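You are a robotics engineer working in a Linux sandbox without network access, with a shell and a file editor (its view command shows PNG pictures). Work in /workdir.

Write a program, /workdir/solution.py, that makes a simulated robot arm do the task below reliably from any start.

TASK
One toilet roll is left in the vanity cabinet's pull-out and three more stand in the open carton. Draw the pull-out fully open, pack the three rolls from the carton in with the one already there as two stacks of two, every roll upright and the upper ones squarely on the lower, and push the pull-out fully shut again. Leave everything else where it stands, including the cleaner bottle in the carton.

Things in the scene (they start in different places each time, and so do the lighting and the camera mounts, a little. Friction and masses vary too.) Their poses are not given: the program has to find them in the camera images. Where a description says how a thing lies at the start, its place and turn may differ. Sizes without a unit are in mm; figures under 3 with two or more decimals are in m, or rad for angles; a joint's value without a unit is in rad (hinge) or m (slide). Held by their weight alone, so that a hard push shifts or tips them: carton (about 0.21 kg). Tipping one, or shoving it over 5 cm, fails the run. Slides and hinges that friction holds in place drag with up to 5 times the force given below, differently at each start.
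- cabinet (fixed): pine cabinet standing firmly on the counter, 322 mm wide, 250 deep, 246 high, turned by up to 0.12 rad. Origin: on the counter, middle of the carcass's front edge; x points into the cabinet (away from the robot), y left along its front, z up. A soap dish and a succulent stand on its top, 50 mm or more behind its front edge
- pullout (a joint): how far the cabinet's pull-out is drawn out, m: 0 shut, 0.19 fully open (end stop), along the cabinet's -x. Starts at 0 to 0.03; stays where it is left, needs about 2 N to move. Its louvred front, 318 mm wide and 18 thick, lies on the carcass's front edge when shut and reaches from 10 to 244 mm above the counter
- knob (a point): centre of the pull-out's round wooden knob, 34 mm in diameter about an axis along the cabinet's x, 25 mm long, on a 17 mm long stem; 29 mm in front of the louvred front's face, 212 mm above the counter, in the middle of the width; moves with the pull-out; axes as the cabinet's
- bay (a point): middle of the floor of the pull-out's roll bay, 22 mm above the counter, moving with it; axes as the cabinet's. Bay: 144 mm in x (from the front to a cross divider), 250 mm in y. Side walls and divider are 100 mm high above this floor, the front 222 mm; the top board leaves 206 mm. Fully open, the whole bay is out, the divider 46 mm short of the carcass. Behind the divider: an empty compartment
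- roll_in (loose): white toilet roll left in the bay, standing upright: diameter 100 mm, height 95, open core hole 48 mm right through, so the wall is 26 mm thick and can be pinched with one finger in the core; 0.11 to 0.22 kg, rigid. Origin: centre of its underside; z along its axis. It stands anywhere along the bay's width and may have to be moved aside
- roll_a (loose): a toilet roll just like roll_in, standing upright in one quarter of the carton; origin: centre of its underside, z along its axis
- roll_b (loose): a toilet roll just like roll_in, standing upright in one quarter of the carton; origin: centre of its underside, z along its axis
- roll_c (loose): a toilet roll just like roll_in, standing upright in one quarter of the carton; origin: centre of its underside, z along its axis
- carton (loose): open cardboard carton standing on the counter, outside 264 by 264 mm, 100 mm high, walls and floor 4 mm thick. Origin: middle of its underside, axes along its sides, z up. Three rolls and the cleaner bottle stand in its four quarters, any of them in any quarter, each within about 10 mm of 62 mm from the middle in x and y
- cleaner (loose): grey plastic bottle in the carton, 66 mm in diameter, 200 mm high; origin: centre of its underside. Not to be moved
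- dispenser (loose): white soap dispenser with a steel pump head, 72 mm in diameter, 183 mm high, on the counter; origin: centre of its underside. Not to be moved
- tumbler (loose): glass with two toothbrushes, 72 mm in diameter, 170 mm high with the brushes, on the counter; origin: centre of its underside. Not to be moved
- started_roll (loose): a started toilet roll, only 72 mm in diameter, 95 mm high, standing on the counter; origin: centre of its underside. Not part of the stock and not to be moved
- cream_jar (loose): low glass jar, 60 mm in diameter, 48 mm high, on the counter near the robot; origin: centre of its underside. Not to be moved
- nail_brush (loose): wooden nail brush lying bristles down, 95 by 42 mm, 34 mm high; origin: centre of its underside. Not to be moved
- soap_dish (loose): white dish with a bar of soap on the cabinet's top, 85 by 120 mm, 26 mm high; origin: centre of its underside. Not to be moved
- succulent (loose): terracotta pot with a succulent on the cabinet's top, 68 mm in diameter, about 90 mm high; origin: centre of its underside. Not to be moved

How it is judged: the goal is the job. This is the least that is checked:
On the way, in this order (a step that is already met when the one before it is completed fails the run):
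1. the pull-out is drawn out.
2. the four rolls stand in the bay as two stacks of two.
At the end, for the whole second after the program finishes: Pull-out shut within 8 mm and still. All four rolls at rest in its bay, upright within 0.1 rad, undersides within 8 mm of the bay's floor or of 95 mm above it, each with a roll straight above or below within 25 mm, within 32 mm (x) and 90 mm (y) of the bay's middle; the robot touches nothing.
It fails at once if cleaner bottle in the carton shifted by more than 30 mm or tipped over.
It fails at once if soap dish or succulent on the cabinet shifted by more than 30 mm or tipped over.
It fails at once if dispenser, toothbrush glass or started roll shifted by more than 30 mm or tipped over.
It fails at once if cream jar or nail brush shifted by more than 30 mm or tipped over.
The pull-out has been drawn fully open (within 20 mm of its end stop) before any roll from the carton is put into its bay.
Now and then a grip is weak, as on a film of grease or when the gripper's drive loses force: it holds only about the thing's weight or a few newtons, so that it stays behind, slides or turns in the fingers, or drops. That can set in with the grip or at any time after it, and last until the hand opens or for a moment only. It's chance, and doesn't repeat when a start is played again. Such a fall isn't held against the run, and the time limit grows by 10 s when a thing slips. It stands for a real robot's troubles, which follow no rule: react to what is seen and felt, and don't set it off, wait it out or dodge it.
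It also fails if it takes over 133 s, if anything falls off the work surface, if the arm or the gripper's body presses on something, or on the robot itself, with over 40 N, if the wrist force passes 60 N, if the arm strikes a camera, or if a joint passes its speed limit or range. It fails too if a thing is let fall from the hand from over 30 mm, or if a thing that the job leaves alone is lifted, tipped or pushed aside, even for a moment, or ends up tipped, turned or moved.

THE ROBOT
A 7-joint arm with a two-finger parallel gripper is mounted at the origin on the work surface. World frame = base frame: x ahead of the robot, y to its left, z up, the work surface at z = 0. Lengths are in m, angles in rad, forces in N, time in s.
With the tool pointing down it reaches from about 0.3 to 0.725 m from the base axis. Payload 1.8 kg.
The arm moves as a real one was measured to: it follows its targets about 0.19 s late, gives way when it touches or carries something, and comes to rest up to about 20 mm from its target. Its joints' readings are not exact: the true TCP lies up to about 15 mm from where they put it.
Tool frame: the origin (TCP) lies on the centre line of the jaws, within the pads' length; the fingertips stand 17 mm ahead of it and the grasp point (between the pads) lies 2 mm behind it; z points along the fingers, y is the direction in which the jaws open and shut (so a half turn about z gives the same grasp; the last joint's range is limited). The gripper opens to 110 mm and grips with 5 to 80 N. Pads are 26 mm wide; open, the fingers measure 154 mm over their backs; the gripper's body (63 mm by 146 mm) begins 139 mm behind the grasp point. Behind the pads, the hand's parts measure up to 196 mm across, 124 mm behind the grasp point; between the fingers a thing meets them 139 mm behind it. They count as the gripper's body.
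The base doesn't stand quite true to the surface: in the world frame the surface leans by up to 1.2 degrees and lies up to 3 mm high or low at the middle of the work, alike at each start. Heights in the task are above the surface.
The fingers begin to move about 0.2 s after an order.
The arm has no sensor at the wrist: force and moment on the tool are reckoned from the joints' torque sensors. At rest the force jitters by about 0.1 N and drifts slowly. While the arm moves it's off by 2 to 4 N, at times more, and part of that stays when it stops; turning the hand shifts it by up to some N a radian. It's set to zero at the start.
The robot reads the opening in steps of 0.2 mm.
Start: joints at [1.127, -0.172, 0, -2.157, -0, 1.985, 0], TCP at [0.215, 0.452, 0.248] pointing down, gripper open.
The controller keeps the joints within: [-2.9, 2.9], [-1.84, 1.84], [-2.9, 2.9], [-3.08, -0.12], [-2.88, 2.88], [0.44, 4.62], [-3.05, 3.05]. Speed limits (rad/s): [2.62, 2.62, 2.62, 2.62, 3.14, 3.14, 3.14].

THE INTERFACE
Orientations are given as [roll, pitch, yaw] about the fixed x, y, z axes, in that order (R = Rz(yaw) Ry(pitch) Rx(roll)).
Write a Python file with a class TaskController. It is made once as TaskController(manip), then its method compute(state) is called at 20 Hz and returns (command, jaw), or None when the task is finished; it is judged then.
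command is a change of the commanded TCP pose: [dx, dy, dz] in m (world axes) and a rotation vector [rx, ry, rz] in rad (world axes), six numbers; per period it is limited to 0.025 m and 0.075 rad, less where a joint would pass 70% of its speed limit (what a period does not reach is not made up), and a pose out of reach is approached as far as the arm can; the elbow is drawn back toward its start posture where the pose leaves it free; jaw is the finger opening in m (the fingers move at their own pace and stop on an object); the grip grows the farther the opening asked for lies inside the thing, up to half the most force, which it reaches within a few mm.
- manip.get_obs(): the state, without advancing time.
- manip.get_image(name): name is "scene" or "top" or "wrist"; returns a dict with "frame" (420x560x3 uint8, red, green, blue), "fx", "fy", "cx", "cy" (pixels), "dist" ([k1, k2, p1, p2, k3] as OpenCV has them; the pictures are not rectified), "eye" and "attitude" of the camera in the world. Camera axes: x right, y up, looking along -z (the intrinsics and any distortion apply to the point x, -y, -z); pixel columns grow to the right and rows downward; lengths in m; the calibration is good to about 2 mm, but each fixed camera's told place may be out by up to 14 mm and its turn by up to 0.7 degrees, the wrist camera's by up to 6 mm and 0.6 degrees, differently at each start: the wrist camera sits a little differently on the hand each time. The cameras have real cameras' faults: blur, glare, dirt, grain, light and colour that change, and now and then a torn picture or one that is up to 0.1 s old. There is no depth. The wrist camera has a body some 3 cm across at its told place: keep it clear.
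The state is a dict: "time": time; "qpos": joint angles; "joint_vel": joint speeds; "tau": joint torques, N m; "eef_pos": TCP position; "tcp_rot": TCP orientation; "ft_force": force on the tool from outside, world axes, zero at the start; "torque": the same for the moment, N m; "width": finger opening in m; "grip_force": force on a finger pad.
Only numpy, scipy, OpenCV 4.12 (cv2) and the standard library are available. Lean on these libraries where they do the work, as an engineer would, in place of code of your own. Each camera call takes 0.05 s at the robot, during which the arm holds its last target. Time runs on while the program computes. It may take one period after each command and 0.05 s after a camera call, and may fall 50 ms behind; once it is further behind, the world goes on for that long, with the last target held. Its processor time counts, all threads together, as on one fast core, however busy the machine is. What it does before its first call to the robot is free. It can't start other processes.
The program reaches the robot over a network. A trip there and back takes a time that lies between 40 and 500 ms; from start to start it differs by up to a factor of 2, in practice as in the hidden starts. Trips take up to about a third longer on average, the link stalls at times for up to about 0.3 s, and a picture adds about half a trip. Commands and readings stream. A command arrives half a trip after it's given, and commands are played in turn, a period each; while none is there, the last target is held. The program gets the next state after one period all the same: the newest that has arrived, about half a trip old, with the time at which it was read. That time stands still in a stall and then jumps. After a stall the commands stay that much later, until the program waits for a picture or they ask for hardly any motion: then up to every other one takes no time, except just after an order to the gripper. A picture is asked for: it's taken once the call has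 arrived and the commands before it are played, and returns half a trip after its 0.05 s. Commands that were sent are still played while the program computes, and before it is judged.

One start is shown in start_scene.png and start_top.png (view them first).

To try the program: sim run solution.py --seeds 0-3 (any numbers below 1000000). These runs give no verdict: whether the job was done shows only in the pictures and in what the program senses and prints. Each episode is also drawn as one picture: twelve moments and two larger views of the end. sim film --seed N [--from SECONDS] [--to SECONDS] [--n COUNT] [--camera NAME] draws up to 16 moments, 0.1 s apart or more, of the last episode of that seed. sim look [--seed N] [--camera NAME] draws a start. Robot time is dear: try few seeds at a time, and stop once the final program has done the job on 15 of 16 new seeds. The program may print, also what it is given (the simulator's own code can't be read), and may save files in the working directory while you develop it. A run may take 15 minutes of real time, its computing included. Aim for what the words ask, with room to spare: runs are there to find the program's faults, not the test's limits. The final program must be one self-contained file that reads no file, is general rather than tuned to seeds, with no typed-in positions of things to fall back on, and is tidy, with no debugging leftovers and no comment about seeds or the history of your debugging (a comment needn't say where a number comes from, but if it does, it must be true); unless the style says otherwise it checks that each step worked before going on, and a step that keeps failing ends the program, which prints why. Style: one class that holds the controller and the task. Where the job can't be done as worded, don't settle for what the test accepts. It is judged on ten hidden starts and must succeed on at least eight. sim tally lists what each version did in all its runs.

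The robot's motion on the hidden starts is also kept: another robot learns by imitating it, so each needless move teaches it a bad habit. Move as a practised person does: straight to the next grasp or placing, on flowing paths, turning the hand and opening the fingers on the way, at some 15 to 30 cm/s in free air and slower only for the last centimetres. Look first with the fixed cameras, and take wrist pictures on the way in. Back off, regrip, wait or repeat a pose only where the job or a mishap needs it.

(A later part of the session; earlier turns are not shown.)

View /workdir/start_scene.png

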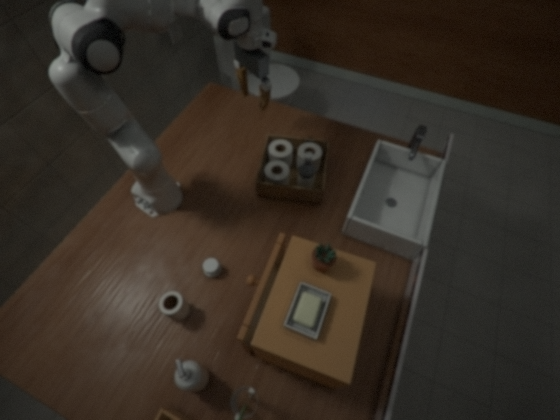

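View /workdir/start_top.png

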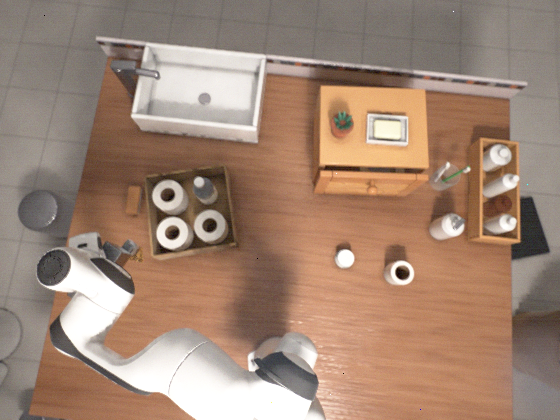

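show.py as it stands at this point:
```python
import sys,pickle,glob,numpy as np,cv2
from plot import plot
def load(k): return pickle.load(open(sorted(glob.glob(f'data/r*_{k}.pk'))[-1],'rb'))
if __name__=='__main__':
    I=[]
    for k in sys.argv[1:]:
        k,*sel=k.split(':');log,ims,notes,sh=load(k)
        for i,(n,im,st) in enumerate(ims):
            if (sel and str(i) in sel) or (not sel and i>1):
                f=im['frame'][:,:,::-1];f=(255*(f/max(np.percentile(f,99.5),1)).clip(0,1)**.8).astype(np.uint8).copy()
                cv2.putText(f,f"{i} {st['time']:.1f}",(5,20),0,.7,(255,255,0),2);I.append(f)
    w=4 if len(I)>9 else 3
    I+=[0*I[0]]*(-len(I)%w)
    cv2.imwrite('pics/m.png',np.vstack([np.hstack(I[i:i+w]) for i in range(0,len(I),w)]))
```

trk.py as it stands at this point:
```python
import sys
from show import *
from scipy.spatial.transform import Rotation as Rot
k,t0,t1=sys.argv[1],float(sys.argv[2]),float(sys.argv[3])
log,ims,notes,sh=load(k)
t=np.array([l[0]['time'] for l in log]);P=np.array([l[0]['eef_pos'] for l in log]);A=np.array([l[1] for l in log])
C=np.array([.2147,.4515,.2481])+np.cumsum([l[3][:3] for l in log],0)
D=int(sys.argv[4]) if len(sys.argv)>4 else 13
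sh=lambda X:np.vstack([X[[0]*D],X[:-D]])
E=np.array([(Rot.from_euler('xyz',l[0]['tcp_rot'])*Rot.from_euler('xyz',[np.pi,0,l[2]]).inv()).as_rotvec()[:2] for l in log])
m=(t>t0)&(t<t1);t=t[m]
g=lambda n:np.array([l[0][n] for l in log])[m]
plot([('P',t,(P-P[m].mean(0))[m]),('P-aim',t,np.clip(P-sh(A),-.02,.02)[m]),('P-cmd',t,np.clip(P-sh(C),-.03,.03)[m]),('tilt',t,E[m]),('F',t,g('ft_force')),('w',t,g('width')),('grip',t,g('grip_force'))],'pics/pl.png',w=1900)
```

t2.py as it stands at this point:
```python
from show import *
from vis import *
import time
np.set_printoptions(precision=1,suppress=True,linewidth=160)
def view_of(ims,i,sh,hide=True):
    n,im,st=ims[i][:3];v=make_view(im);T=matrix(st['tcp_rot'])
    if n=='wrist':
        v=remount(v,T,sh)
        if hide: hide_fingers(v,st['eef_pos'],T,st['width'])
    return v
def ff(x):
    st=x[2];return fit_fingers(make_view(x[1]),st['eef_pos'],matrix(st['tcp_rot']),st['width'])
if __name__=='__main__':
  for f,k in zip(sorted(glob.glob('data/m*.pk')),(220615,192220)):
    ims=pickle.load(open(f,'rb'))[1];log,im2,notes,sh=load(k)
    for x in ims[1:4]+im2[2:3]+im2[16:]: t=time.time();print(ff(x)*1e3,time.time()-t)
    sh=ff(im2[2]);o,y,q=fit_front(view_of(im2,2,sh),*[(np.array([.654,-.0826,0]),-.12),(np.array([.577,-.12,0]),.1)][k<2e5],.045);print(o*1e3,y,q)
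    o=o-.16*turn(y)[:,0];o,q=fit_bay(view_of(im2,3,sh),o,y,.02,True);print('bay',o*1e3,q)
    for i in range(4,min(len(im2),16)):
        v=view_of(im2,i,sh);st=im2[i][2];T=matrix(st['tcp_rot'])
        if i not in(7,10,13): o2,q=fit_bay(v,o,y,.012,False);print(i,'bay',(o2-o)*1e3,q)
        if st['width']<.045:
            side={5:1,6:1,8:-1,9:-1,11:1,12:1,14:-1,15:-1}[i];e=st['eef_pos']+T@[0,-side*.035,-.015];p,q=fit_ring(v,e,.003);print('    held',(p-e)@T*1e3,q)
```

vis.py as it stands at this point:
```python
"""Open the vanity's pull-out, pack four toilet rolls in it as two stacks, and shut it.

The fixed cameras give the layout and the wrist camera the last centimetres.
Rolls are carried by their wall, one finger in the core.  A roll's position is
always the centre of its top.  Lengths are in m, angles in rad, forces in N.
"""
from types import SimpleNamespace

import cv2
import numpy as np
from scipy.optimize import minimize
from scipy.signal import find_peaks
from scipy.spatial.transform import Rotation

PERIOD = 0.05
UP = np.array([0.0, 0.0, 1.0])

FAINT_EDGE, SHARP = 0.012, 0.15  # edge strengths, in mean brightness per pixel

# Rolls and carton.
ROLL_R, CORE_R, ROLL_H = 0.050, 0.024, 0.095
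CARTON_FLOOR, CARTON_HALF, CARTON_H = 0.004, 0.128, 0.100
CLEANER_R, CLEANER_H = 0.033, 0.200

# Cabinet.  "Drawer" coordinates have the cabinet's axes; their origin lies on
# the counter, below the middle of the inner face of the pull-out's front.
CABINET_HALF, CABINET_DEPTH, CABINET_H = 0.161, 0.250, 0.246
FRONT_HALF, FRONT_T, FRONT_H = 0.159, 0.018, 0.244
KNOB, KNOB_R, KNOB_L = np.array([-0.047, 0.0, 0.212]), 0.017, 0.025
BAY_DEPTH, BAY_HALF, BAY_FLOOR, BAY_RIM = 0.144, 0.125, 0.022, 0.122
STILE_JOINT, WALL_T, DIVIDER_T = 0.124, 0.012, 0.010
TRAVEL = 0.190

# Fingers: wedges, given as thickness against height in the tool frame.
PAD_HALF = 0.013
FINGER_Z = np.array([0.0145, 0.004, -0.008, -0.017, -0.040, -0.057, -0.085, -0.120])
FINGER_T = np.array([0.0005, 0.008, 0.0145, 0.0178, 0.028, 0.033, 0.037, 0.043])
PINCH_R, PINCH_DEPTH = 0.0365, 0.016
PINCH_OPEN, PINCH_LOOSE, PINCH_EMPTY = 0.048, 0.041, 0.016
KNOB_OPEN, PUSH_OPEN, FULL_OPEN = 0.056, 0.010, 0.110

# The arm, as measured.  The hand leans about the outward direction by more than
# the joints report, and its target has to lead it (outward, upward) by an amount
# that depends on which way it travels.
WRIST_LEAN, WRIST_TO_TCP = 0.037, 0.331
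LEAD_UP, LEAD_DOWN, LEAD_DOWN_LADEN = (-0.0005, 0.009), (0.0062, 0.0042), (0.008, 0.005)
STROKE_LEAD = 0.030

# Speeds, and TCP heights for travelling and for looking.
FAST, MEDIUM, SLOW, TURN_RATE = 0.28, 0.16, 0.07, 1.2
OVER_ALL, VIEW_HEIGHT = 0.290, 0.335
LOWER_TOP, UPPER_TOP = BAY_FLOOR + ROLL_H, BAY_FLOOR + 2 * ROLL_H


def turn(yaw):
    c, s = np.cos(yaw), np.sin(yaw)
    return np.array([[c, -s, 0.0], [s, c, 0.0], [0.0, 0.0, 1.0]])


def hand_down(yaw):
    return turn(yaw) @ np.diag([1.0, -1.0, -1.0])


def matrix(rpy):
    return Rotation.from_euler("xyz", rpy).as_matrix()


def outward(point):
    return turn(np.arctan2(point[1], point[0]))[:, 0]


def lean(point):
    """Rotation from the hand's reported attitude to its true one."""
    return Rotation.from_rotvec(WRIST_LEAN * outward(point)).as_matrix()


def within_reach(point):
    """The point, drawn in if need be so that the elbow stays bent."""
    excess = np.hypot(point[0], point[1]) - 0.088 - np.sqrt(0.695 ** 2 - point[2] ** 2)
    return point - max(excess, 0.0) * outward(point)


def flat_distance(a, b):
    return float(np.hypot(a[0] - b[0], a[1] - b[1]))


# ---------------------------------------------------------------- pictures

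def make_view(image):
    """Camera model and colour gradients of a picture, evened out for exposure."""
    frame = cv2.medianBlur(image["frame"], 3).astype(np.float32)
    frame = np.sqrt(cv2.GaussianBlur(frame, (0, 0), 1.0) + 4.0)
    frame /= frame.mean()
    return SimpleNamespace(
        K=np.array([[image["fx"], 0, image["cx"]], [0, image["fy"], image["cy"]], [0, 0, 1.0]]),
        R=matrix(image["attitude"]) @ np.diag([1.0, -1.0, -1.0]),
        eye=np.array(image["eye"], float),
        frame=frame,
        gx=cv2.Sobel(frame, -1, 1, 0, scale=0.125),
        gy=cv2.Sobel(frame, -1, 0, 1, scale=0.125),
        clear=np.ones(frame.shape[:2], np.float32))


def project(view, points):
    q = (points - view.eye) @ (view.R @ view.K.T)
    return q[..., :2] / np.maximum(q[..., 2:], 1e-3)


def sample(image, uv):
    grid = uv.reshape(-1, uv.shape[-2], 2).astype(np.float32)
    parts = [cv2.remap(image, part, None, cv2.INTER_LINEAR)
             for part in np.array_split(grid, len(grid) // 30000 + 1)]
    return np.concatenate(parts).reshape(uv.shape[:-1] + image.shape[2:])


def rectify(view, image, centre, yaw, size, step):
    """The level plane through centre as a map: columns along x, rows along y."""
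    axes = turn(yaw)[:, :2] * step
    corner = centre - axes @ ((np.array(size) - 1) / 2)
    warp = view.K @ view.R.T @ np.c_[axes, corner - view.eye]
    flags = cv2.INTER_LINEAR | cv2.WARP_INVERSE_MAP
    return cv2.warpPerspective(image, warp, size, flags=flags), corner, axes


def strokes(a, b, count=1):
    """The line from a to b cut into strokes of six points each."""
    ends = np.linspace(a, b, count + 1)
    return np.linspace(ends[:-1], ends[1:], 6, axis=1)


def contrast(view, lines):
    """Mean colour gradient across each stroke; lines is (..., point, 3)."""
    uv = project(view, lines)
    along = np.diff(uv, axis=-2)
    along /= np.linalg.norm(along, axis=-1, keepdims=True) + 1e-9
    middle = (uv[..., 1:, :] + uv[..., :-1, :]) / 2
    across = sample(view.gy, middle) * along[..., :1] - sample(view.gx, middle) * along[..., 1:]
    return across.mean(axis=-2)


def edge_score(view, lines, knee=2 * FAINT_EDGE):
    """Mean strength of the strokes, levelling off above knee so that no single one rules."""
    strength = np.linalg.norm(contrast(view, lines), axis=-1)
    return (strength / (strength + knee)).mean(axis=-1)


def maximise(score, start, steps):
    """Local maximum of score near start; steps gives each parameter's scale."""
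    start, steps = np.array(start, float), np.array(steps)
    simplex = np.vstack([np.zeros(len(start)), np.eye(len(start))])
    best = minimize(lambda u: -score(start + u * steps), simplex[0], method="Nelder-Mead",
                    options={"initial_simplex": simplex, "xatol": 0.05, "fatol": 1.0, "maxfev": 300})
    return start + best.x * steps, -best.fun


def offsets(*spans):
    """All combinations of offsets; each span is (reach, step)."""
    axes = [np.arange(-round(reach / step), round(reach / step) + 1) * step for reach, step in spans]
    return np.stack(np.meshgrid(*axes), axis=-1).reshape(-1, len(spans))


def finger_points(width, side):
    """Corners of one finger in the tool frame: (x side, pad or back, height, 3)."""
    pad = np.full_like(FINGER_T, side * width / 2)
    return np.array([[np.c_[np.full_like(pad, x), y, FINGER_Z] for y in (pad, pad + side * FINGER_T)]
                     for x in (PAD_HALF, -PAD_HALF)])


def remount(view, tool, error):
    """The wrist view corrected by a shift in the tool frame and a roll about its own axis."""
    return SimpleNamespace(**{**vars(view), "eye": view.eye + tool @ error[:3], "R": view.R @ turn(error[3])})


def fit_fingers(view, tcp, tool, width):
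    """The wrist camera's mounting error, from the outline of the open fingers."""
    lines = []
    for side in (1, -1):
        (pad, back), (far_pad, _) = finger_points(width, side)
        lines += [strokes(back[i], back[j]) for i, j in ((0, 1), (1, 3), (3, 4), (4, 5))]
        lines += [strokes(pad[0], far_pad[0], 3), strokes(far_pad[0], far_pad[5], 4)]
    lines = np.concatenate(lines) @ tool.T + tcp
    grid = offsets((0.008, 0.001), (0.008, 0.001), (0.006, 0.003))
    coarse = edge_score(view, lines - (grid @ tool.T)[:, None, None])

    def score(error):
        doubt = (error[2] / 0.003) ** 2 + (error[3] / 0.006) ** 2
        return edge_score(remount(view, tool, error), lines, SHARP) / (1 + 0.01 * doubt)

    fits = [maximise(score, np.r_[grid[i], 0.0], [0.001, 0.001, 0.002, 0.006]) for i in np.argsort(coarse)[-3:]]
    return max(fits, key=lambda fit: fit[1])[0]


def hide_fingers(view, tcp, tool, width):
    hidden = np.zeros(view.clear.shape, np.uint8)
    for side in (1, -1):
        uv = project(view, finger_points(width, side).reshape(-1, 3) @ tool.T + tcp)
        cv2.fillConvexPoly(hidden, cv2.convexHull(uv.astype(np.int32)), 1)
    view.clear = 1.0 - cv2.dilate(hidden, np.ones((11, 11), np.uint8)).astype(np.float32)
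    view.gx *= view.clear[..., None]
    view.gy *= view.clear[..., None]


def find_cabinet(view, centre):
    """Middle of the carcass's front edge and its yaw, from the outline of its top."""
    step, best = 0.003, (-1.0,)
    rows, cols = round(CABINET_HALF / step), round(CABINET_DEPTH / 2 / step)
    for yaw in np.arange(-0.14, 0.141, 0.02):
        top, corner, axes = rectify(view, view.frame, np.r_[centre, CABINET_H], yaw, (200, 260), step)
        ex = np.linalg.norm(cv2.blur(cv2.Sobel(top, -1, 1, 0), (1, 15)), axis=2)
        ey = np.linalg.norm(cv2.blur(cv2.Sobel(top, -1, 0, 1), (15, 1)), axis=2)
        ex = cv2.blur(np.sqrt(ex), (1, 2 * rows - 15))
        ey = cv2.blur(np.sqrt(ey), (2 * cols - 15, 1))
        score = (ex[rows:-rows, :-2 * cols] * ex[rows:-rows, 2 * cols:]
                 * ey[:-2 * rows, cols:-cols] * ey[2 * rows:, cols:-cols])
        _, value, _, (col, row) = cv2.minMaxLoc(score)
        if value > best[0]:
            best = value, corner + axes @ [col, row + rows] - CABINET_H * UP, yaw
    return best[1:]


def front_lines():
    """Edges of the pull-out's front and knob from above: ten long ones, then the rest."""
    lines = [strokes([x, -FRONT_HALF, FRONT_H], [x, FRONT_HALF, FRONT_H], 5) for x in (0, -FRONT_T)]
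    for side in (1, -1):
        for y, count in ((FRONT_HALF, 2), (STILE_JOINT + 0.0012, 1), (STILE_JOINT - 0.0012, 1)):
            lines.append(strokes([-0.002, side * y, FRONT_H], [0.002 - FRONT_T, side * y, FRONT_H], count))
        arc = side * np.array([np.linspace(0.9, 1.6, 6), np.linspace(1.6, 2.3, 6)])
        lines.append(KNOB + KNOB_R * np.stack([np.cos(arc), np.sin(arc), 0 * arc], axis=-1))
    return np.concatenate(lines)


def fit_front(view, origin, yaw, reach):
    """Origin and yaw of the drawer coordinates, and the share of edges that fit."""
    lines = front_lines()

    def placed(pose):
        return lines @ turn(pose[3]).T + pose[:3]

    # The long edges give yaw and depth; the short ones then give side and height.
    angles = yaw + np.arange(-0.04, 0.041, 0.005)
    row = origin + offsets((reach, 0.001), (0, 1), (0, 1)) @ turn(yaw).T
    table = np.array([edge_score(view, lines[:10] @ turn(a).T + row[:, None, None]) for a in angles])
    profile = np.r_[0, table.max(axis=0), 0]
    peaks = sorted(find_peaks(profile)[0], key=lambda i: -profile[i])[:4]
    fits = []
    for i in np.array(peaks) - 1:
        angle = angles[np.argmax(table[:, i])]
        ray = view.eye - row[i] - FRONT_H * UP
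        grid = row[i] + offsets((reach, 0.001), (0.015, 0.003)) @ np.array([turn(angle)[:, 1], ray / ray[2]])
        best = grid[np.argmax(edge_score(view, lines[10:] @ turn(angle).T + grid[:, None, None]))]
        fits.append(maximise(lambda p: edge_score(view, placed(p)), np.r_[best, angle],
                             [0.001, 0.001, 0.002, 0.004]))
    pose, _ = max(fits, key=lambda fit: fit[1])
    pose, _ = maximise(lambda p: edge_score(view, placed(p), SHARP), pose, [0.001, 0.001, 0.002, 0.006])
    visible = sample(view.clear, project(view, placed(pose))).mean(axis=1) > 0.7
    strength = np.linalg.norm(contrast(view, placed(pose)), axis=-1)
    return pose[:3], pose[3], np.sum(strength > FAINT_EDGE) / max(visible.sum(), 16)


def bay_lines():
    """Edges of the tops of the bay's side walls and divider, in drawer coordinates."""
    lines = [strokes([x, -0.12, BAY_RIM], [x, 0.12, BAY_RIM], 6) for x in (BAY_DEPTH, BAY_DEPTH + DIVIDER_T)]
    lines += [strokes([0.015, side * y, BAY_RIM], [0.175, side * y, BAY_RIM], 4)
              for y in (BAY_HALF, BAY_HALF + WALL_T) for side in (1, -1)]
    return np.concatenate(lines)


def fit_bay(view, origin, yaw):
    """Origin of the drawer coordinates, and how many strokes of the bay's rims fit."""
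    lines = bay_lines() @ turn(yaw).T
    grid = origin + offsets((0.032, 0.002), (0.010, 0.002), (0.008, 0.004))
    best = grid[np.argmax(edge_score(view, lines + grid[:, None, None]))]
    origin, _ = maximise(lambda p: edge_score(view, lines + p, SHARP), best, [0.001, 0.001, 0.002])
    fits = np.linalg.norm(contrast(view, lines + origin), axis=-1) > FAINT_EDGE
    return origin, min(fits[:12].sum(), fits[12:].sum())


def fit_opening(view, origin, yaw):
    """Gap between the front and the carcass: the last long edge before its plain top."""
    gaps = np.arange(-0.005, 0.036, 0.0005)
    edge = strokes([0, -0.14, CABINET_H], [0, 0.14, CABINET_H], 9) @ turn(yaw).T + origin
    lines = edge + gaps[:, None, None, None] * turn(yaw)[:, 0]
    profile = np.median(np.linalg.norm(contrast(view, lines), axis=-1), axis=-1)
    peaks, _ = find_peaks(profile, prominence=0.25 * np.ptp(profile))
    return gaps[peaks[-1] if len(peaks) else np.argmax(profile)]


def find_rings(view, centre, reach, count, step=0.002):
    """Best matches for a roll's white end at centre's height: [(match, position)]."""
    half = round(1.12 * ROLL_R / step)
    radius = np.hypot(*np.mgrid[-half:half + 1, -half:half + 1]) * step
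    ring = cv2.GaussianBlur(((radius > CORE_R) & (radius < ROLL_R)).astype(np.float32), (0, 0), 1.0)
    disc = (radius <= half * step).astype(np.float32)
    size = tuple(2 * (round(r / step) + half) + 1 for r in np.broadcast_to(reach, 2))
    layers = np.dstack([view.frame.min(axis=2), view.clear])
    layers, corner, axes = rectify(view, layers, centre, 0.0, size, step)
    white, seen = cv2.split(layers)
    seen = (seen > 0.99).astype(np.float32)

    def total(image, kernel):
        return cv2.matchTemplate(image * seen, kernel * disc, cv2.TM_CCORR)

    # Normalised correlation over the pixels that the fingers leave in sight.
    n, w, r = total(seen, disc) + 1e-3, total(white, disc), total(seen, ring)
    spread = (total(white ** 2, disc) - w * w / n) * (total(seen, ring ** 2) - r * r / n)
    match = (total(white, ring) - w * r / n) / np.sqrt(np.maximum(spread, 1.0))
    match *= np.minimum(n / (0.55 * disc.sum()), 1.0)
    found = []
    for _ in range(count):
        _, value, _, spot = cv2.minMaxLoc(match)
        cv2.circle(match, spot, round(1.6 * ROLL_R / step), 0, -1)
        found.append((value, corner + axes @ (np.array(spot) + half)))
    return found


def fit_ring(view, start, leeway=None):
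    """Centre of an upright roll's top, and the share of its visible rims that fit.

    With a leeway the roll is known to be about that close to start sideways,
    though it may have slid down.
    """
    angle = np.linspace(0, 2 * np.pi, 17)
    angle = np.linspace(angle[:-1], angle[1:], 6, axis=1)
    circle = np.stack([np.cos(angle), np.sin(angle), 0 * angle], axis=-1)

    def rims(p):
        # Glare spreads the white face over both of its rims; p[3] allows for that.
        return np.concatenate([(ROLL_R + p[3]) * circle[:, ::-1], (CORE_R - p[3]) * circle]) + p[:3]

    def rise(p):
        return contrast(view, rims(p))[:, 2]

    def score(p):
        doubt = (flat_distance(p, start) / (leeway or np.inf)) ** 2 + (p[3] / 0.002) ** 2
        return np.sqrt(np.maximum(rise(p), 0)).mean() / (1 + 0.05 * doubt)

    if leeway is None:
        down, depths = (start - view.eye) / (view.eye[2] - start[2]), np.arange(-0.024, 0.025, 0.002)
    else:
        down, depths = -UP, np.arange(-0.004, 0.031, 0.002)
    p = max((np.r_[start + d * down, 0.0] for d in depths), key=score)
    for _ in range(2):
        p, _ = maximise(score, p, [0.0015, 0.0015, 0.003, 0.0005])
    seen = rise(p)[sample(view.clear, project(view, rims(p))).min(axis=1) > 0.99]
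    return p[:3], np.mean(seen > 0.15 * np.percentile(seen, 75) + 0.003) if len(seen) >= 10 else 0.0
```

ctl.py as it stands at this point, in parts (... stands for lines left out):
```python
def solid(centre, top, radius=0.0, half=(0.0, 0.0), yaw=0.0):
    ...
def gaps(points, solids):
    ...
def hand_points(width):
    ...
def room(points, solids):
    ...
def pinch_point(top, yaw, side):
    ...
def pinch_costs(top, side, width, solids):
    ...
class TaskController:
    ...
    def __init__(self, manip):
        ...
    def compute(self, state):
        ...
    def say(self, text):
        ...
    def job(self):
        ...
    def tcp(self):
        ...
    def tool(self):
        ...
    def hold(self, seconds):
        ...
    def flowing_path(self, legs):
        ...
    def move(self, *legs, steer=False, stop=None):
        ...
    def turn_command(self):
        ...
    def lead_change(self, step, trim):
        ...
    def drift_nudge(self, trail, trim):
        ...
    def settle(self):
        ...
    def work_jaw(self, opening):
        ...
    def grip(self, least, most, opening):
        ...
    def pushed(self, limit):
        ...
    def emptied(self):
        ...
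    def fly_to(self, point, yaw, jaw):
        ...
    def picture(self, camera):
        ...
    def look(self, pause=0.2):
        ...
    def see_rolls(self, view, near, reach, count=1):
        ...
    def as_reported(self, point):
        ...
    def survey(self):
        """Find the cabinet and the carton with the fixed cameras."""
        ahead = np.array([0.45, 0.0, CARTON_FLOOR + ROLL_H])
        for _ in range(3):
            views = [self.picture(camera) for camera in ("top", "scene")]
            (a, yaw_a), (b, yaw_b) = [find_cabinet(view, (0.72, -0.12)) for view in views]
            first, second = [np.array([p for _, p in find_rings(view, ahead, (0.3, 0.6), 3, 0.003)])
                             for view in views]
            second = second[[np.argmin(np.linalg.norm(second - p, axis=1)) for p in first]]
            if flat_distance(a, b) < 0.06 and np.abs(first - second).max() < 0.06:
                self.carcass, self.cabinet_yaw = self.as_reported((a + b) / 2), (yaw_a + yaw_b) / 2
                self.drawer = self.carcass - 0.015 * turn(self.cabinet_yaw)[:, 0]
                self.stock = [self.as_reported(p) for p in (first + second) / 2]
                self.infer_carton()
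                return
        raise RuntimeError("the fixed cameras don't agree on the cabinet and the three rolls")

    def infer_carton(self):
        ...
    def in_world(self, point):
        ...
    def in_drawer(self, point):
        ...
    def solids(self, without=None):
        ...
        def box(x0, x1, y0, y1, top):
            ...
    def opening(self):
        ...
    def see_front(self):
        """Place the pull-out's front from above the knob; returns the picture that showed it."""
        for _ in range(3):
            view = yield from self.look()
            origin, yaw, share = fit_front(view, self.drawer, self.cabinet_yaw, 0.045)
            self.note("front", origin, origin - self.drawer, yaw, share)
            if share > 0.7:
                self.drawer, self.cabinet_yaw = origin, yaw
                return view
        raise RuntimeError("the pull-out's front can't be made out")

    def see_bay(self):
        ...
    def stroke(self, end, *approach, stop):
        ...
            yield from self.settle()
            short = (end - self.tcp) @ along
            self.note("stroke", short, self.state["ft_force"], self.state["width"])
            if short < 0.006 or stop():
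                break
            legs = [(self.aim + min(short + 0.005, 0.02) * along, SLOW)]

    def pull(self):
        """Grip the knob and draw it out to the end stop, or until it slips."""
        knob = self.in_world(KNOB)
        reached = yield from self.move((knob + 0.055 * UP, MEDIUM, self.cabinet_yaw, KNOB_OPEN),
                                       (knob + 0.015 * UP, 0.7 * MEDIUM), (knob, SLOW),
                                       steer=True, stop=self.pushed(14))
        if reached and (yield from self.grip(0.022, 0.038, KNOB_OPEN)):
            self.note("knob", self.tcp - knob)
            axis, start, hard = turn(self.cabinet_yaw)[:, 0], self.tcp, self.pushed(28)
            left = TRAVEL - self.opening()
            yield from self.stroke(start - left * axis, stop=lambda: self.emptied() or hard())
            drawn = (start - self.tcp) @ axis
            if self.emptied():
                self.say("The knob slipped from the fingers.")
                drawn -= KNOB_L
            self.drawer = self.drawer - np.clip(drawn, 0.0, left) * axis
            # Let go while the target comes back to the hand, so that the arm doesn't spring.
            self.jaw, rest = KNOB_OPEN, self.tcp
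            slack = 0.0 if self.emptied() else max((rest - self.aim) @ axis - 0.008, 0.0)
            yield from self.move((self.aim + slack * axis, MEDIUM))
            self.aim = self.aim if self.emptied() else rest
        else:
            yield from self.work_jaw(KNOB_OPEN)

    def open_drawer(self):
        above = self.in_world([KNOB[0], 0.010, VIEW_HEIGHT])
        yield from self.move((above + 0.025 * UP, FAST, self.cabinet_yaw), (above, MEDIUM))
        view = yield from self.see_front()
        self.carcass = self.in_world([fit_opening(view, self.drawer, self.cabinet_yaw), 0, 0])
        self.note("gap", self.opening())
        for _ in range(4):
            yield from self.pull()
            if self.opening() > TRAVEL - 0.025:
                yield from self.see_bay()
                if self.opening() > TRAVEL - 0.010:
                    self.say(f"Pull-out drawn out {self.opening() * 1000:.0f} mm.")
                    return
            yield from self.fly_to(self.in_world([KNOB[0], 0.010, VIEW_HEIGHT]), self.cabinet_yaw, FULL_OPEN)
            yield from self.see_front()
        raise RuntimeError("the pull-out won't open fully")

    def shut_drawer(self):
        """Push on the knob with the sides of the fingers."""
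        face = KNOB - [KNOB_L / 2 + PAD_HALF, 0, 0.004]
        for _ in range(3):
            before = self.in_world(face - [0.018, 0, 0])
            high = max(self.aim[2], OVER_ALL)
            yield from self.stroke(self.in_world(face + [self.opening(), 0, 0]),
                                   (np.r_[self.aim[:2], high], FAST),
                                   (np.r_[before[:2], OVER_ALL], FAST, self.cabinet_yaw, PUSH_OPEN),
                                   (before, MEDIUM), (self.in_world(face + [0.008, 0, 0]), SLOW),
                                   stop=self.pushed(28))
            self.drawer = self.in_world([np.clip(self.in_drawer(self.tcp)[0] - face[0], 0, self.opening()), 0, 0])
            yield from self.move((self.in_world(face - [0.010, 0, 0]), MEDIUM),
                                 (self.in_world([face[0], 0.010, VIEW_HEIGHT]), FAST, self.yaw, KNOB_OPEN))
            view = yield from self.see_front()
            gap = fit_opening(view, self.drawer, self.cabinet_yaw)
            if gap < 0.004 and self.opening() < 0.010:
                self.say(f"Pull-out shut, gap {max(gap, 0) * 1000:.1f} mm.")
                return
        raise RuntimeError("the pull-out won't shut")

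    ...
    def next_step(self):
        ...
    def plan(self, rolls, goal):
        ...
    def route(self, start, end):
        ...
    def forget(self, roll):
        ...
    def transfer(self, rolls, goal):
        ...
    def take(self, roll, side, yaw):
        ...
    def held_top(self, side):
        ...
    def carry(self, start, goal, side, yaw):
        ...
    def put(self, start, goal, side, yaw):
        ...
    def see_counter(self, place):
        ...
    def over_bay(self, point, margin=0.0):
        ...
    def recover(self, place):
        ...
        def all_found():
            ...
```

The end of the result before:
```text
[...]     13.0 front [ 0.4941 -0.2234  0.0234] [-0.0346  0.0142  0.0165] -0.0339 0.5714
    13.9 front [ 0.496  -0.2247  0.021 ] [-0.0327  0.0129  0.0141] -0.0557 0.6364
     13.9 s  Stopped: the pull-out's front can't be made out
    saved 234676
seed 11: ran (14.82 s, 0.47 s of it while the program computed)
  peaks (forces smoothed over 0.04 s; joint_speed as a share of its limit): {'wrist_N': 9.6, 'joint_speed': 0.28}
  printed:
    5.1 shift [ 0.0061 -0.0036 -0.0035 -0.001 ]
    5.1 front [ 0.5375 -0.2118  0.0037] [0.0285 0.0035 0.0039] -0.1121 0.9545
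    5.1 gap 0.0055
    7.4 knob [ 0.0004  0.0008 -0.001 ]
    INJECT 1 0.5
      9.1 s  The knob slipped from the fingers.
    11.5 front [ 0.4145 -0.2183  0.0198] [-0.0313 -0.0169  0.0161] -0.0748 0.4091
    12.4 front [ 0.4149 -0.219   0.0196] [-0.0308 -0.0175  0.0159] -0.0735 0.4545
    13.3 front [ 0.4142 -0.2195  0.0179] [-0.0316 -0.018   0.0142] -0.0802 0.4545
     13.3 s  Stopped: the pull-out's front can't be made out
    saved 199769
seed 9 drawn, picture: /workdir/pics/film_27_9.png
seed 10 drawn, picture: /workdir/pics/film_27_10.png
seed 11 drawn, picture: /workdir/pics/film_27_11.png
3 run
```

```bash
cd /workdir; python3 show.py 212637:2:3 234676:2:3 199769:2:3; python3 trk.py 212637 5 12
```

View /workdir/pics/m.png

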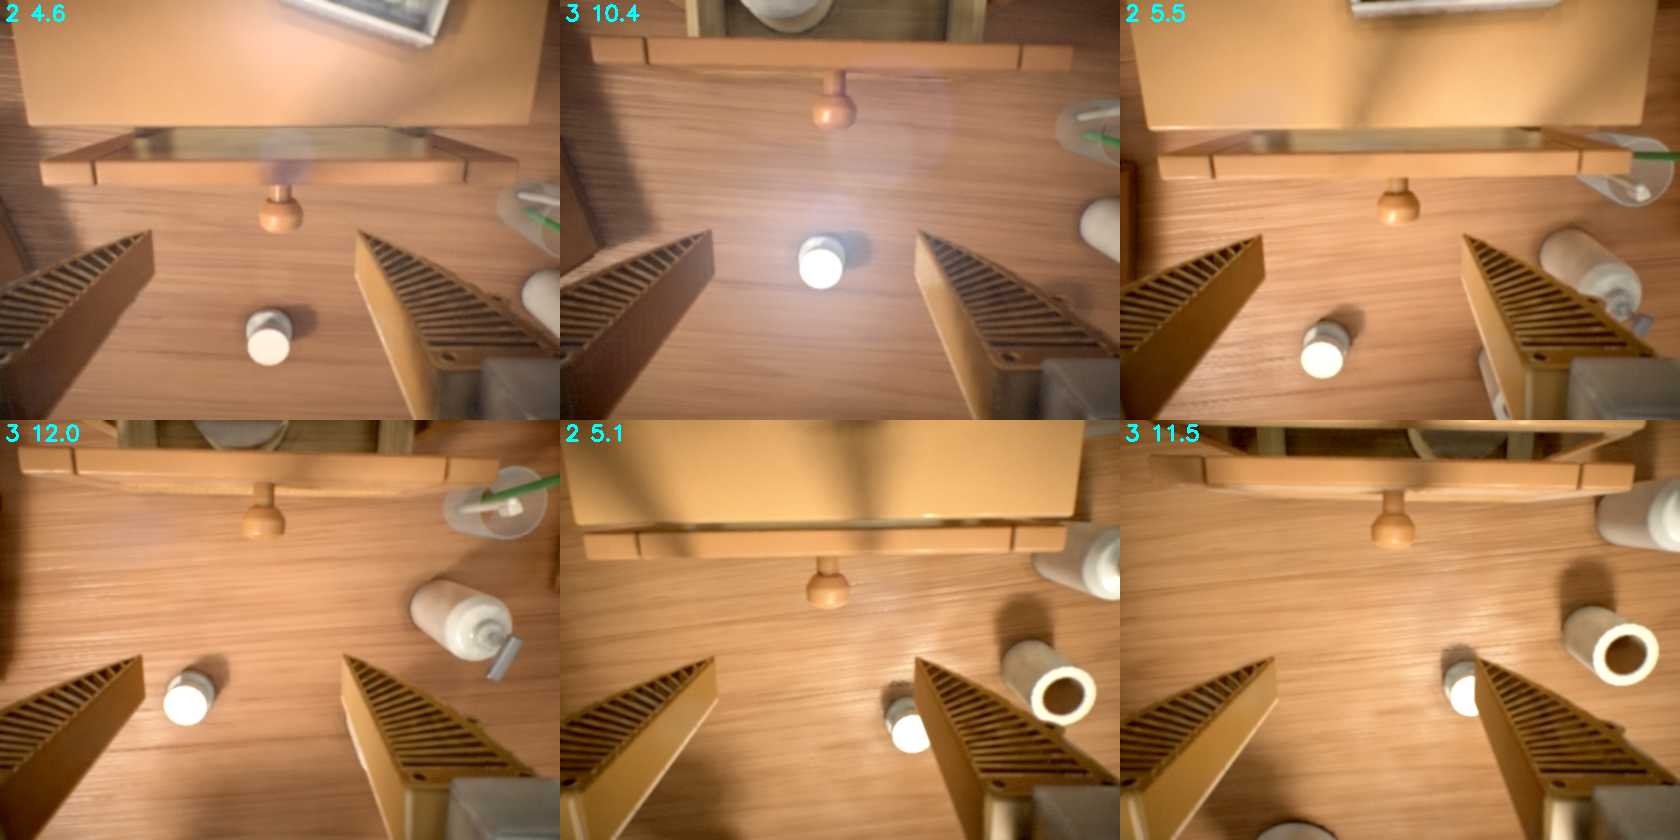

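```bash
cd /workdir; cat > t4.py <<'E'
from t2 import *
import re
def wview(ims,i,sh):
    n,im,st=ims[i][:3];v=make_view(im);p=st['eef_pos'];L=lean(p);T=L@matrix(st['tcp_rot'])
    v.eye,v.R=p+L@(v.eye-p),L@v.R;v=remount(v,T,sh);hide_fingers(v,p,T,st['width']);return v
def stats(v,o,y):
    s=np.linalg.norm(contrast(v,front_lines()@turn(y).T+o),axis=-1);f=lambda s:round((s/(s+.024)).mean(),2)
    return f(s[:10]),f(s[10:]),round((s>.012).mean(),2),round((s[10:]>.008).mean(),2)
if __name__=='__main__':
  for f in sorted(glob.glob('data/r*.pk'))[2:]:
    log,ims,notes,sh=pickle.load(open(f,'rb'))
    fr=[(t,np.array(re.findall(r'-?\d\.\d*',n),float)) for t,n in notes if n.startswith('front')]
    y0=np.mean([find_cabinet(make_view(ims[i][1]),(.72,-.12))[1] for i in(0,1)])
    for t,a in fr[:2]:
        i=[k for k,x in enumerate(ims) if x[2]['time']==t][0];v=wview(ims,i,sh);o0=a[:3]-a[3:6];t0=time.time()
        o,y,q=fit_front(v,o0,y0,.12);t0=time.time()-t0
        o2,y2,_=fit_front(v,o-.09*turn(y)[:,0],y0,.045);o3,y3,_=fit_front(v,o+.06*turn(y)[:,1],y0,.03)
        print(f[-9:],i,(o-o0)*1e3,round(y-y0,3),*stats(v,o,y),'| false',*stats(v,o2,y2),'|',*stats(v,o3,y3),round(t0,2))
E
sed -i 's/grid = row\[i\] + offsets((reach, 0.001), (0.015, 0.003))/grid = row[i] + offsets((min(reach,0.045), 0.001), (0.015, 0.003))/' vis.py; python3 t4.py
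```

```text
210389.pk 2 [ -2.8 -11.7   2.1] 0.007 0.58 0.71 1.0 1.0 | false 0.17 0.31 0.27 0.33 | 0.58 0.33 0.68 0.42 0.14
210389.pk 13 [ 0.7  4.9 -0.9] 0.002 0.71 0.72 1.0 1.0 | false 0.23 0.23 0.27 0.33 | 0.68 0.29 0.64 0.5 0.14
223560.pk 2 [11.4 -0.8  5.3] -0.01 0.84 0.85 1.0 1.0 | false 0.45 0.4 0.59 0.5 | 0.78 0.45 0.73 0.58 0.13
223560.pk 16 [-0.1  5.   0.5] -0.011 0.89 0.85 1.0 1.0 | false 0.44 0.4 0.5 0.5 | 0.86 0.45 0.73 0.5 0.12
192220.pk 2 [ 13.9 -13.8   4. ] 0.004 0.78 0.82 1.0 1.0 | false 0.41 0.48 0.77 0.75 | 0.79 0.54 0.91 0.83 0.13
192220.pk 13 [-1.5  5.   0.4] 0.003 0.88 0.76 1.0 1.0 | false 0.34 0.42 0.45 0.75 | 0.88 0.34 0.68 0.42 0.13
196425.pk 2 [ 14.3 -10.2   0.6] -0.002 0.65 0.7 1.0 1.0 | false 0.32 0.32 0.45 0.42 | 0.61 0.34 0.64 0.42 0.13
196425.pk 13 [ 0.9  5.1 -0. ] -0.005 0.76 0.7 0.91 1.0 | false 0.35 0.32 0.45 0.42 | 0.74 0.31 0.64 0.42 0.14
189409.pk 2 [12.4  0.7  6.6] 0.005 0.82 0.81 1.0 1.0 | false 0.24 0.28 0.18 0.33 | 0.77 0.36 0.68 0.42 0.13
189409.pk 13 [ 0.5 -0.4  2.2] 0.005 0.86 0.8 1.0 1.0 | false 0.32 0.25 0.36 0.33 | 0.83 0.35 0.68 0.5 0.12
208222.pk 2 [22.6  5.4  6.5] -0.005 0.72 0.79 0.95 1.0 | false 0.42 0.49 0.64 0.67 | 0.76 0.43 0.73 0.75 0.14
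208222.pk 15 [ 2.  -0.7  3.5] -0.009 0.81 0.83 1.0 1.0 | false 0.46 0.4 0.59 0.67 | 0.81 0.46 0.82 0.67 0.12
231502.pk 2 [-7.3  3.6  7.9] 0.002 0.46 0.67 0.82 1.0 | false 0.25 0.22 0.27 0.17 | 0.43 0.38 0.59 0.58 0.13
231502.pk 15 [ 0.9 -2.   1.3] -0.01 0.72 0.61 0.95 1.0 | false 0.37 0.29 0.45 0.33 | 0.71 0.35 0.68 0.42 0.13
227491.pk 2 [-10.2  11.2   5.2] -0.004 0.77 0.78 1.0 1.0 | false 0.23 0.4 0.45 0.67 | 0.7 0.39 0.73 0.5 0.14
227491.pk 15 [0.4 0.5 1.9] -0.005 0.78 0.71 1.0 1.0 | false 0.34 0.35 0.45 0.42 | 0.74 0.36 0.73 0.5 0.14
212637.pk 2 [-4.1 -3.3  7.6] 0.0 0.49 0.68 0.77 1.0 | false 0.25 0.25 0.32 0.42 | 0.46 0.33 0.5 0.5 0.13
212637.pk 3 [70.5  5.5  0.2] -0.001 0.6 0.72 0.95 1.0 | false 0.29 0.29 0.45 0.33 | 0.55 0.33 0.64 0.42 0.12
199769.pk 2 [28.6  3.5  3.9] 0.008 0.72 0.73 0.95 1.0 | false 0.29 0.41 0.45 0.58 | 0.64 0.35 0.68 0.5 0.13
199769.pk 3 [76.2 -8.9  0.6] 0.002 0.69 0.71 1.0 1.0 | false 0.33 0.42 0.45 0.58 | 0.74 0.33 0.59 0.42 0.13
234676.pk 2 [ 5.7 -7.7  7.2] 0.013 0.63 0.75 0.91 1.0 | false 0.24 0.3 0.36 0.5 | 0.78 0.28 0.68 0.42 0.12
234676.pk 3 [79.8 -5.7  0.4] 0.003 0.56 0.71 0.91 1.0 | false 0.28 0.46 0.64 0.67 | 0.53 0.32 0.55 0.42 0.13
```

```bash
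cd /workdir; python3 - <<'E'
s=open('vis.py').read()
s=s.replace("def fit_front(view, origin, yaw, reach):","def fit_front(view, origin, yaw):").replace("offsets((reach, 0.001), (0, 1), (0, 1))","offsets((0.10, 0.001), (0, 1), (0, 1))").replace("(min(reach,0.045), 0.001)","(0.045, 0.001)")
a=s.index("    visible = sample(view.clear, project(view, placed(pose)))");b=s.index("def bay_lines")
s=s[:a]+"    return pose[:3], pose[3], edge_score(view, placed(pose)[10:])\n\n\n"+s[b:]
s=s.replace("and the share of edges that fit.\"\"\"\n    lines = front_lines()","and how well the short edges fit (0 to 1).\"\"\"\n    lines = front_lines()")
open('vis.py','w').write(s)
c=open('ctl.py').read()
c=c.replace('''        for _ in range(3):
            view = yield from self.look()
            origin, yaw, share = fit_front(view, self.drawer, self.cabinet_yaw, 0.045)
            self.note("front", origin, origin - self.drawer, yaw, share)
            if share > 0.7:
''','''        last = np.full(3, np.inf)
        for _ in range(4):
            view = yield from self.look()
            origin, yaw, fit = fit_front(view, self.drawer, self.cabinet_yaw)
            self.note("front", origin, origin - self.drawer, yaw, fit)
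            again, last = flat_distance(origin, last) < 0.003, origin
            if fit > (0.4 if again else 0.55):
''')
a=c.index("    def pull(self)");b=c.index("    def shut_drawer")
c=c[:a]+'''    def pull(self):
        """Grip the knob and draw it out to the end stop; False if it was missed or slipped."""
        knob = self.in_world(KNOB)
        reached = yield from self.move((knob + 0.055 * UP, MEDIUM, self.cabinet_yaw, KNOB_OPEN),
                                       (knob + 0.015 * UP, 0.7 * MEDIUM), (knob, SLOW),
                                       steer=True, stop=self.pushed(14))
        if not (reached and (yield from self.grip(0.022, 0.038, KNOB_OPEN))):
            self.say("The fingers missed the knob.")
            yield from self.work_jaw(KNOB_OPEN)
            return False
        self.note("knob", self.tcp - knob)
        axis, start, hard = turn(self.cabinet_yaw)[:, 0], self.tcp, self.pushed(28)
        left = TRAVEL - self.opening()
        yield from self.stroke(start - left * axis, stop=lambda: self.emptied() or hard())
        rest, slipped = self.tcp, self.emptied()
        self.drawer = self.drawer - np.clip((start - rest) @ axis - slipped * KNOB_L, 0.0, left) * axis
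        if slipped:
            self.say("The knob slipped from the fingers.")
            return False
        # Let go while the target comes back to the hand, so that the arm doesn't spring.
        self.jaw = KNOB_OPEN
        yield from self.move((self.aim + max((rest - self.aim) @ axis - 0.008, 0.0) * axis, MEDIUM))
        self.aim = rest
        return True

    def open_drawer(self):
        def fully_open():
            return self.opening() > TRAVEL - 0.010

        above = self.in_world([KNOB[0], 0.010, VIEW_HEIGHT])
        yield from self.move((above + 0.025 * UP, FAST, self.cabinet_yaw), (above, MEDIUM))
        view = yield from self.see_front()
        self.carcass = self.in_world([fit_opening(view, self.drawer, self.cabinet_yaw), 0, 0])
        self.note("gap", self.opening())
        for _ in range(4):
            if (fully_open() or (yield from self.pull())) and fully_open():
                yield from self.see_bay()
                if fully_open():
                    self.say(f"Pull-out drawn out {self.opening() * 1000:.0f} mm.")
                    return
            yield from self.fly_to(self.in_world([KNOB[0], 0.010, VIEW_HEIGHT]), self.cabinet_yaw, KNOB_OPEN)
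            yield from self.see_front()
        raise RuntimeError("the pull-out won't open fully")

'''+c[b:]
open('ctl.py','w').write(c)
E
cat > mk.sh <<'E'
(cat vis.py ctl.py dbg.py; echo "FAULTS=$1"; cat inj.py) > dev.py
E
sh mk.sh "[(1,.5,.75,.036),(4,0,.7,.031),(6,1.7,2.3,.030)]"; sim run dev.py --seeds 9-11 | grep -v -E ' (way|plan|took|grip) '
```

```text
seed 9: ran (70.59 s, 0.77 s of it while the program computed)
  peaks (forces smoothed over 0.04 s; joint_speed as a share of its limit): {'wrist_N': 11.3, 'joint_speed': 0.38}
  printed:
    4.6 shift [ 0.0024 -0.004  -0.002  -0.005 ]
    4.6 front [ 0.6379 -0.1485  0.0077] [-0.0039 -0.0036  0.008 ] 0.0684 0.6806
    4.6 gap 0.0235
    6.7 knob [ 0.0021 -0.0008 -0.0008]
    INJECT 1 0.5
      8.1 s  The knob slipped from the fingers.
    9.8 front [ 0.6125 -0.1501  0.0083] [0.0338 0.0024 0.0006] 0.0699 0.6871
    12.0 knob [ 0.0011 -0.0008  0.0002]
    14.3 stroke -0.0001 [ 9.1975 -3.4266 -7.637 ] 0.0287
    16.6 bay [ 0.4743 -0.1599  0.0063] [ 0.0025  0.0001 -0.002 ] 12
    16.6 ring 0.9735 1.0000 [ 0.5522 -0.1019  0.122 ] [ 0.006   0.0529 -0.0014]
     16.6 s  Pull-out drawn out 187 mm.
    19.9 ring 0.9477 1.0000 [0.4076 0.2362 0.0996] [-0.0023 -0.0009  0.0008]
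    26.3 held 1.0000 [-0.     -0.0007 -0.0029] 0.0260 43.7352
    28.4 down [-0.0009  0.0007  0.005 ] [-6.2247 -1.846   3.5395]
    29.2 rel 1.0000 [-0.0001 -0.0008  0.0023] [-0.0006 -0.0002  0.0023] 0.0409
     29.2 s  Roll stands at x -1, y -61, z 1 mm in the bay.
    33.5 ring 0.9221 1.0000 [0.4788 0.3795 0.1024] [-0.0007  0.0013  0.0028]
    INJECT 4 0
     36.6 s  The roll slipped from the fingers.
    38.3 ring 0.9475 1.0000 [0.372  0.3506 0.0969] [-0.0958  0.0094 -0.0001]
    38.3 ring 0.9453 1.0000 [0.4836 0.3764 0.1003] [0.0158 0.0353 0.0033]
    40.1 ring 0.9125 1.0000 [0.4816 0.3775 0.103 ] [-0.0019  0.0011  0.0026]
    46.8 held 0.9167 [-0.0006 -0.0001 -0.0026] 0.0248 38.0164
    48.2 down [ 0.0063 -0.0017  0.0051] [-3.0214 -3.3194  0.4557]
    49.1 rel 1.0000 [-0.0016  0.0013  0.0009] [ 0.0054 -0.0007  0.0009] 0.0409
     49.1 s  Roll stands at x 5, y -62, z 97 mm in the bay.
    53.2 ring 0.9364 1.0000 [0.3715 0.35   0.1003] [-0.0005 -0.0005  0.0034]
    INJECT 6 1.7
    59.4 held 1.0000 [0.0024 0.0037 0.0026] 0.0249 36.4740
    61.7 down [0.0032 0.0004 0.0036] [-4.0289 -2.8865  0.469 ]
    62.6 rel 0.9375 [0.0013 0.0001 0.0016] [0.005  0.0005 0.0016] 0.0409
     62.6 s  Roll stands at x 15, y 53, z 95 mm in the bay.
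    67.2 stroke 0.0016 [-13.0666  -0.9489  -0.6713] 0.0100
    69.1 front [ 0.6617 -0.1472  0.009 ] [ 0.0019 -0.0003  0.0026] 0.0701 0.6981
     69.1 s  Pull-out shut, gap 0.0 mm.
    saved 212637
seed 10: ran (92.24 s, 0.94 s of it while the program computed)
  peaks (forces smoothed over 0.04 s; joint_speed as a share of its limit): {'wrist_N': 10.9, 'joint_speed': 0.35}
  printed:
    5.5 shift [ 0.0063  0.0038 -0.0056 -0.0019]
    5.5 front [ 0.6276 -0.2452  0.0068] [ 0.0057 -0.0077  0.007 ] -0.0767 0.7544
    5.5 gap 0.0170
    7.8 knob [ 0.0023 -0.0009 -0.0014]
    INJECT 1 0.5
      9.3 s  The knob slipped from the fingers.
    11.3 front [ 0.608  -0.2436  0.0072] [ 0.0426 -0.0031  0.0005] -0.0873 0.7265
    13.8 knob [ 0.0013 -0.0013  0.0053]
    16.5 stroke -0.0017 [ 9.2742 -2.5458 -5.5497] 0.0287
    19.0 bay [ 0.4572 -0.2302  0.0054] [ 0.0019 -0.     -0.0018] 12
    19.0 ring 0.8574 1.0000 [ 0.5286 -0.209   0.1195] [-0.0003  0.0275 -0.0029]
     19.0 s  Pull-out drawn out 188 mm.
    21.0 ring 0.8366 0.9583 [ 0.527  -0.2092  0.1202] [-0.0016 -0.0002  0.0007]
    25.2 down [-0.0014 -0.0016  0.0057] [-0.5426  2.0207  3.6376]
    26.2 rel 0.9333 [ 0.0007 -0.0002  0.0027] [-0.0008 -0.002   0.0027] 0.0409
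     26.2 s  Roll stands at x -1, y 59, z -0 mm in the bay.
    30.4 ring 0.9378 1.0000 [0.4538 0.1919 0.0989] [-0.0013 -0.004   0.0001]
    INJECT 4 0
     34.0 s  The roll slipped from the fingers.
    35.9 ring 0.9328 1.0000 [0.4561 0.1897 0.0974] [-0.0284 -0.019   0.0004]
    35.9 ring 0.9139 1.0000 [0.4785 0.3159 0.1002] [-0.0061  0.1071  0.0032]
    35.9 ring 0.8691 1.0000 [0.6052 0.2786 0.1036] [0.1206 0.0698 0.0066]
    38.0 ring 0.9277 1.0000 [0.4551 0.1896 0.0996] [-0.001  -0.0001  0.0023]
    44.8 held 1.0000 [ 0.0019  0.0004 -0.0009] 0.0244 40.6389
    47.2 down [-0.0019  0.0026  0.0067] [0.4757 2.1842 4.2221]
    48.3 rel 1.0000 [-0.001  -0.0014  0.0003] [-0.0025  0.001   0.0003] 0.0409
     48.3 s  Roll stands at x -3, y -57, z -0 mm in the bay.
    52.8 ring 0.9284 1.0000 [0.4782 0.3163 0.1006] [-0.0002  0.0004  0.0004]
     56.0 s  The roll slipped from the fingers.
    57.9 ring 0.9210 1.0000 [0.4817 0.3132 0.0998] [0.0181 0.0316 0.0028]
    57.9 ring 0.8862 1.0000 [0.6062 0.2793 0.1041] [ 0.1426 -0.0023  0.0071]
    60.1 ring 0.9186 1.0000 [0.4802 0.3132 0.1012] [-0.0015 -0.      0.0015]
    67.3 held 0.9167 [ 0.0002 -0.     -0.0008] 0.0248 36.6303
    68.9 down [ 0.0078 -0.0039  0.0056] [0.7731 0.6775 4.1755]
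    70.0 rel 1.0000 [0.0002 0.0005 0.0011] [ 0.0084 -0.0036  0.0011] 0.0409
     70.0 s  Roll stands at x 6, y -60, z 96 mm in the bay.
    74.3 ring 0.8556 1.0000 [0.6042 0.28   0.1013] [-0.0019  0.0007 -0.0028]
    80.6 held 0.9231 [-0.0011  0.0026 -0.0044] 0.0248 35.8982
    82.9 down [ 0.0014 -0.001   0.0025] [-2.1092  1.6807  4.4023]
    84.0 rel 0.9231 [-0.0004  0.0009  0.    ] [ 0.0014 -0.0001  0.    ] 0.0409
     84.0 s  Roll stands at x 1, y 59, z 95 mm in the bay.
    88.6 stroke 0.0011 [-8.901   6.2599  1.583 ] 0.0100
    90.6 front [ 0.6447 -0.247   0.0077] [ 0.0013 -0.0005  0.0022] -0.0818 0.7527
     90.6 s  Pull-out shut, gap 0.0 mm.
    saved 234676
seed 11: ran (83.83 s, 0.97 s of it while the program computed)
  peaks (forces smoothed over 0.04 s; joint_speed as a share of its limit): {'wrist_N': 13.97, 'joint_speed': 0.29}
  printed:
    5.1 shift [ 0.006  -0.0037 -0.0035 -0.0005]
    5.1 front [ 0.5376 -0.2118  0.0037] [0.0285 0.0035 0.004 ] -0.1125 0.7238
    5.1 gap 0.0055
    7.4 knob [ 0.0004  0.0008 -0.0011]
    INJECT 1 0.5
      8.9 s  The knob slipped from the fingers.
    10.9 front [ 0.5223 -0.2104  0.0036] [ 0.0472 -0.0056 -0.0001] -0.1176 0.7068
    13.3 knob [0.0011 0.0008 0.0026]
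    16.1 stroke -0.0028 [10.1442 -5.1116 -5.2037] 0.0287
    18.6 bay [ 0.3548 -0.1911  0.0027] [ 0.0005 -0.0005 -0.0009] 12
    18.6 ring 0.8668 1.0000 [ 0.4124 -0.261   0.1179] [-0.0139 -0.0614 -0.0018]
     18.6 s  Pull-out drawn out 189 mm.
    22.5 ring 0.9285 1.0000 [0.4523 0.4163 0.0981] [ 0.0134  0.0187 -0.0007]
    28.7 held 1.0000 [-0.0031  0.0019 -0.002 ] 0.0258 38.1669
    31.0 down [-0.0008 -0.0005  0.0039] [-1.0822  1.417   2.6007]
    32.0 rel 1.0000 [-0.0011 -0.0002  0.0014] [-0.0013 -0.0004  0.0014] 0.0409
     32.0 s  Roll stands at x -1, y 56, z -0 mm in the bay.
    36.3 ring 0.9326 1.0000 [0.4628 0.2978 0.1014] [ 0.0017 -0.0016  0.0033]
    INJECT 4 0
     39.8 s  The roll slipped from the fingers.
    42.0 ring 0.9706 1.0000 [0.4638 0.2955 0.1004] [ 0.0118 -0.0298  0.0034]
    42.0 ring 0.9296 1.0000 [0.5955 0.3126 0.101 ] [ 0.1436 -0.0128  0.004 ]
    44.1 ring 0.9445 1.0000 [0.4632 0.2975 0.1011] [-0.0005  0.002   0.0008]
     47.3 s  The roll slipped from the fingers.
    49.3 ring 0.9628 1.0000 [0.4659 0.2927 0.101 ] [ 0.0119 -0.0409  0.004 ]
    49.3 ring 0.9294 1.0000 [0.5954 0.3124 0.1004] [ 0.1414 -0.0212  0.0034]
    51.3 ring 0.9430 1.0000 [0.4653 0.2946 0.101 ] [-0.0006  0.0019  0.0001]
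    INJECT 6 1.7
    57.6 held 0.8333 [-0.0026  0.0004  0.0025] 0.0248 36.9225
    59.3 down [ 0.0022 -0.0016  0.0077] [-3.3689 -0.5191  3.6143]
    60.3 rel 0.5000 [-0.0009  0.0039 -0.0286] [ 0.0013  0.0024 -0.0286] 0.0409
     60.3 s  The roll doesn't seem to stand where it was put.
    62.1 bay [ 0.3553 -0.1914  0.0032] [ 0.0005 -0.0003  0.0005] 12
    62.1 ring 0.8854 1.0000 [ 0.4314 -0.1473  0.1129] [ 0.0045  0.0525 -0.0074]
    62.1 ring 0.9505 1.0000 [ 0.4109 -0.2601  0.2132] [-0.0159 -0.0603 -0.002 ]
    66.0 ring 0.9413 1.0000 [0.5943 0.3137 0.1012] [-0.0011  0.0013  0.0007]
    72.3 held 0.8333 [-0.0014  0.0013 -0.0017] 0.0246 40.7773
    74.6 down [ 0.0022 -0.0009  0.0134] [-5.2741 -0.1984  8.4839]
    75.6 rel 0.9167 [-0.0052 -0.0005  0.0059] [-0.003  -0.0014  0.0059] 0.0409
     75.6 s  Roll stands at x -4, y 51, z 94 mm in the bay.
    80.2 stroke -0.0000 [-10.9902   7.5306   3.7848] 0.0100
    82.2 front [ 0.5421 -0.2126  0.0039] [-0.0008  0.0009  0.0007] -0.1135 0.7268
     82.2 s  Pull-out shut, gap 0.0 mm.
    saved 199769
seed 9 drawn, picture: /workdir/pics/film_30_9.png
seed 10 drawn, picture: /workdir/pics/film_30_10.png
seed 11 drawn, picture: /workdir/pics/film_30_11.png
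3 run
```

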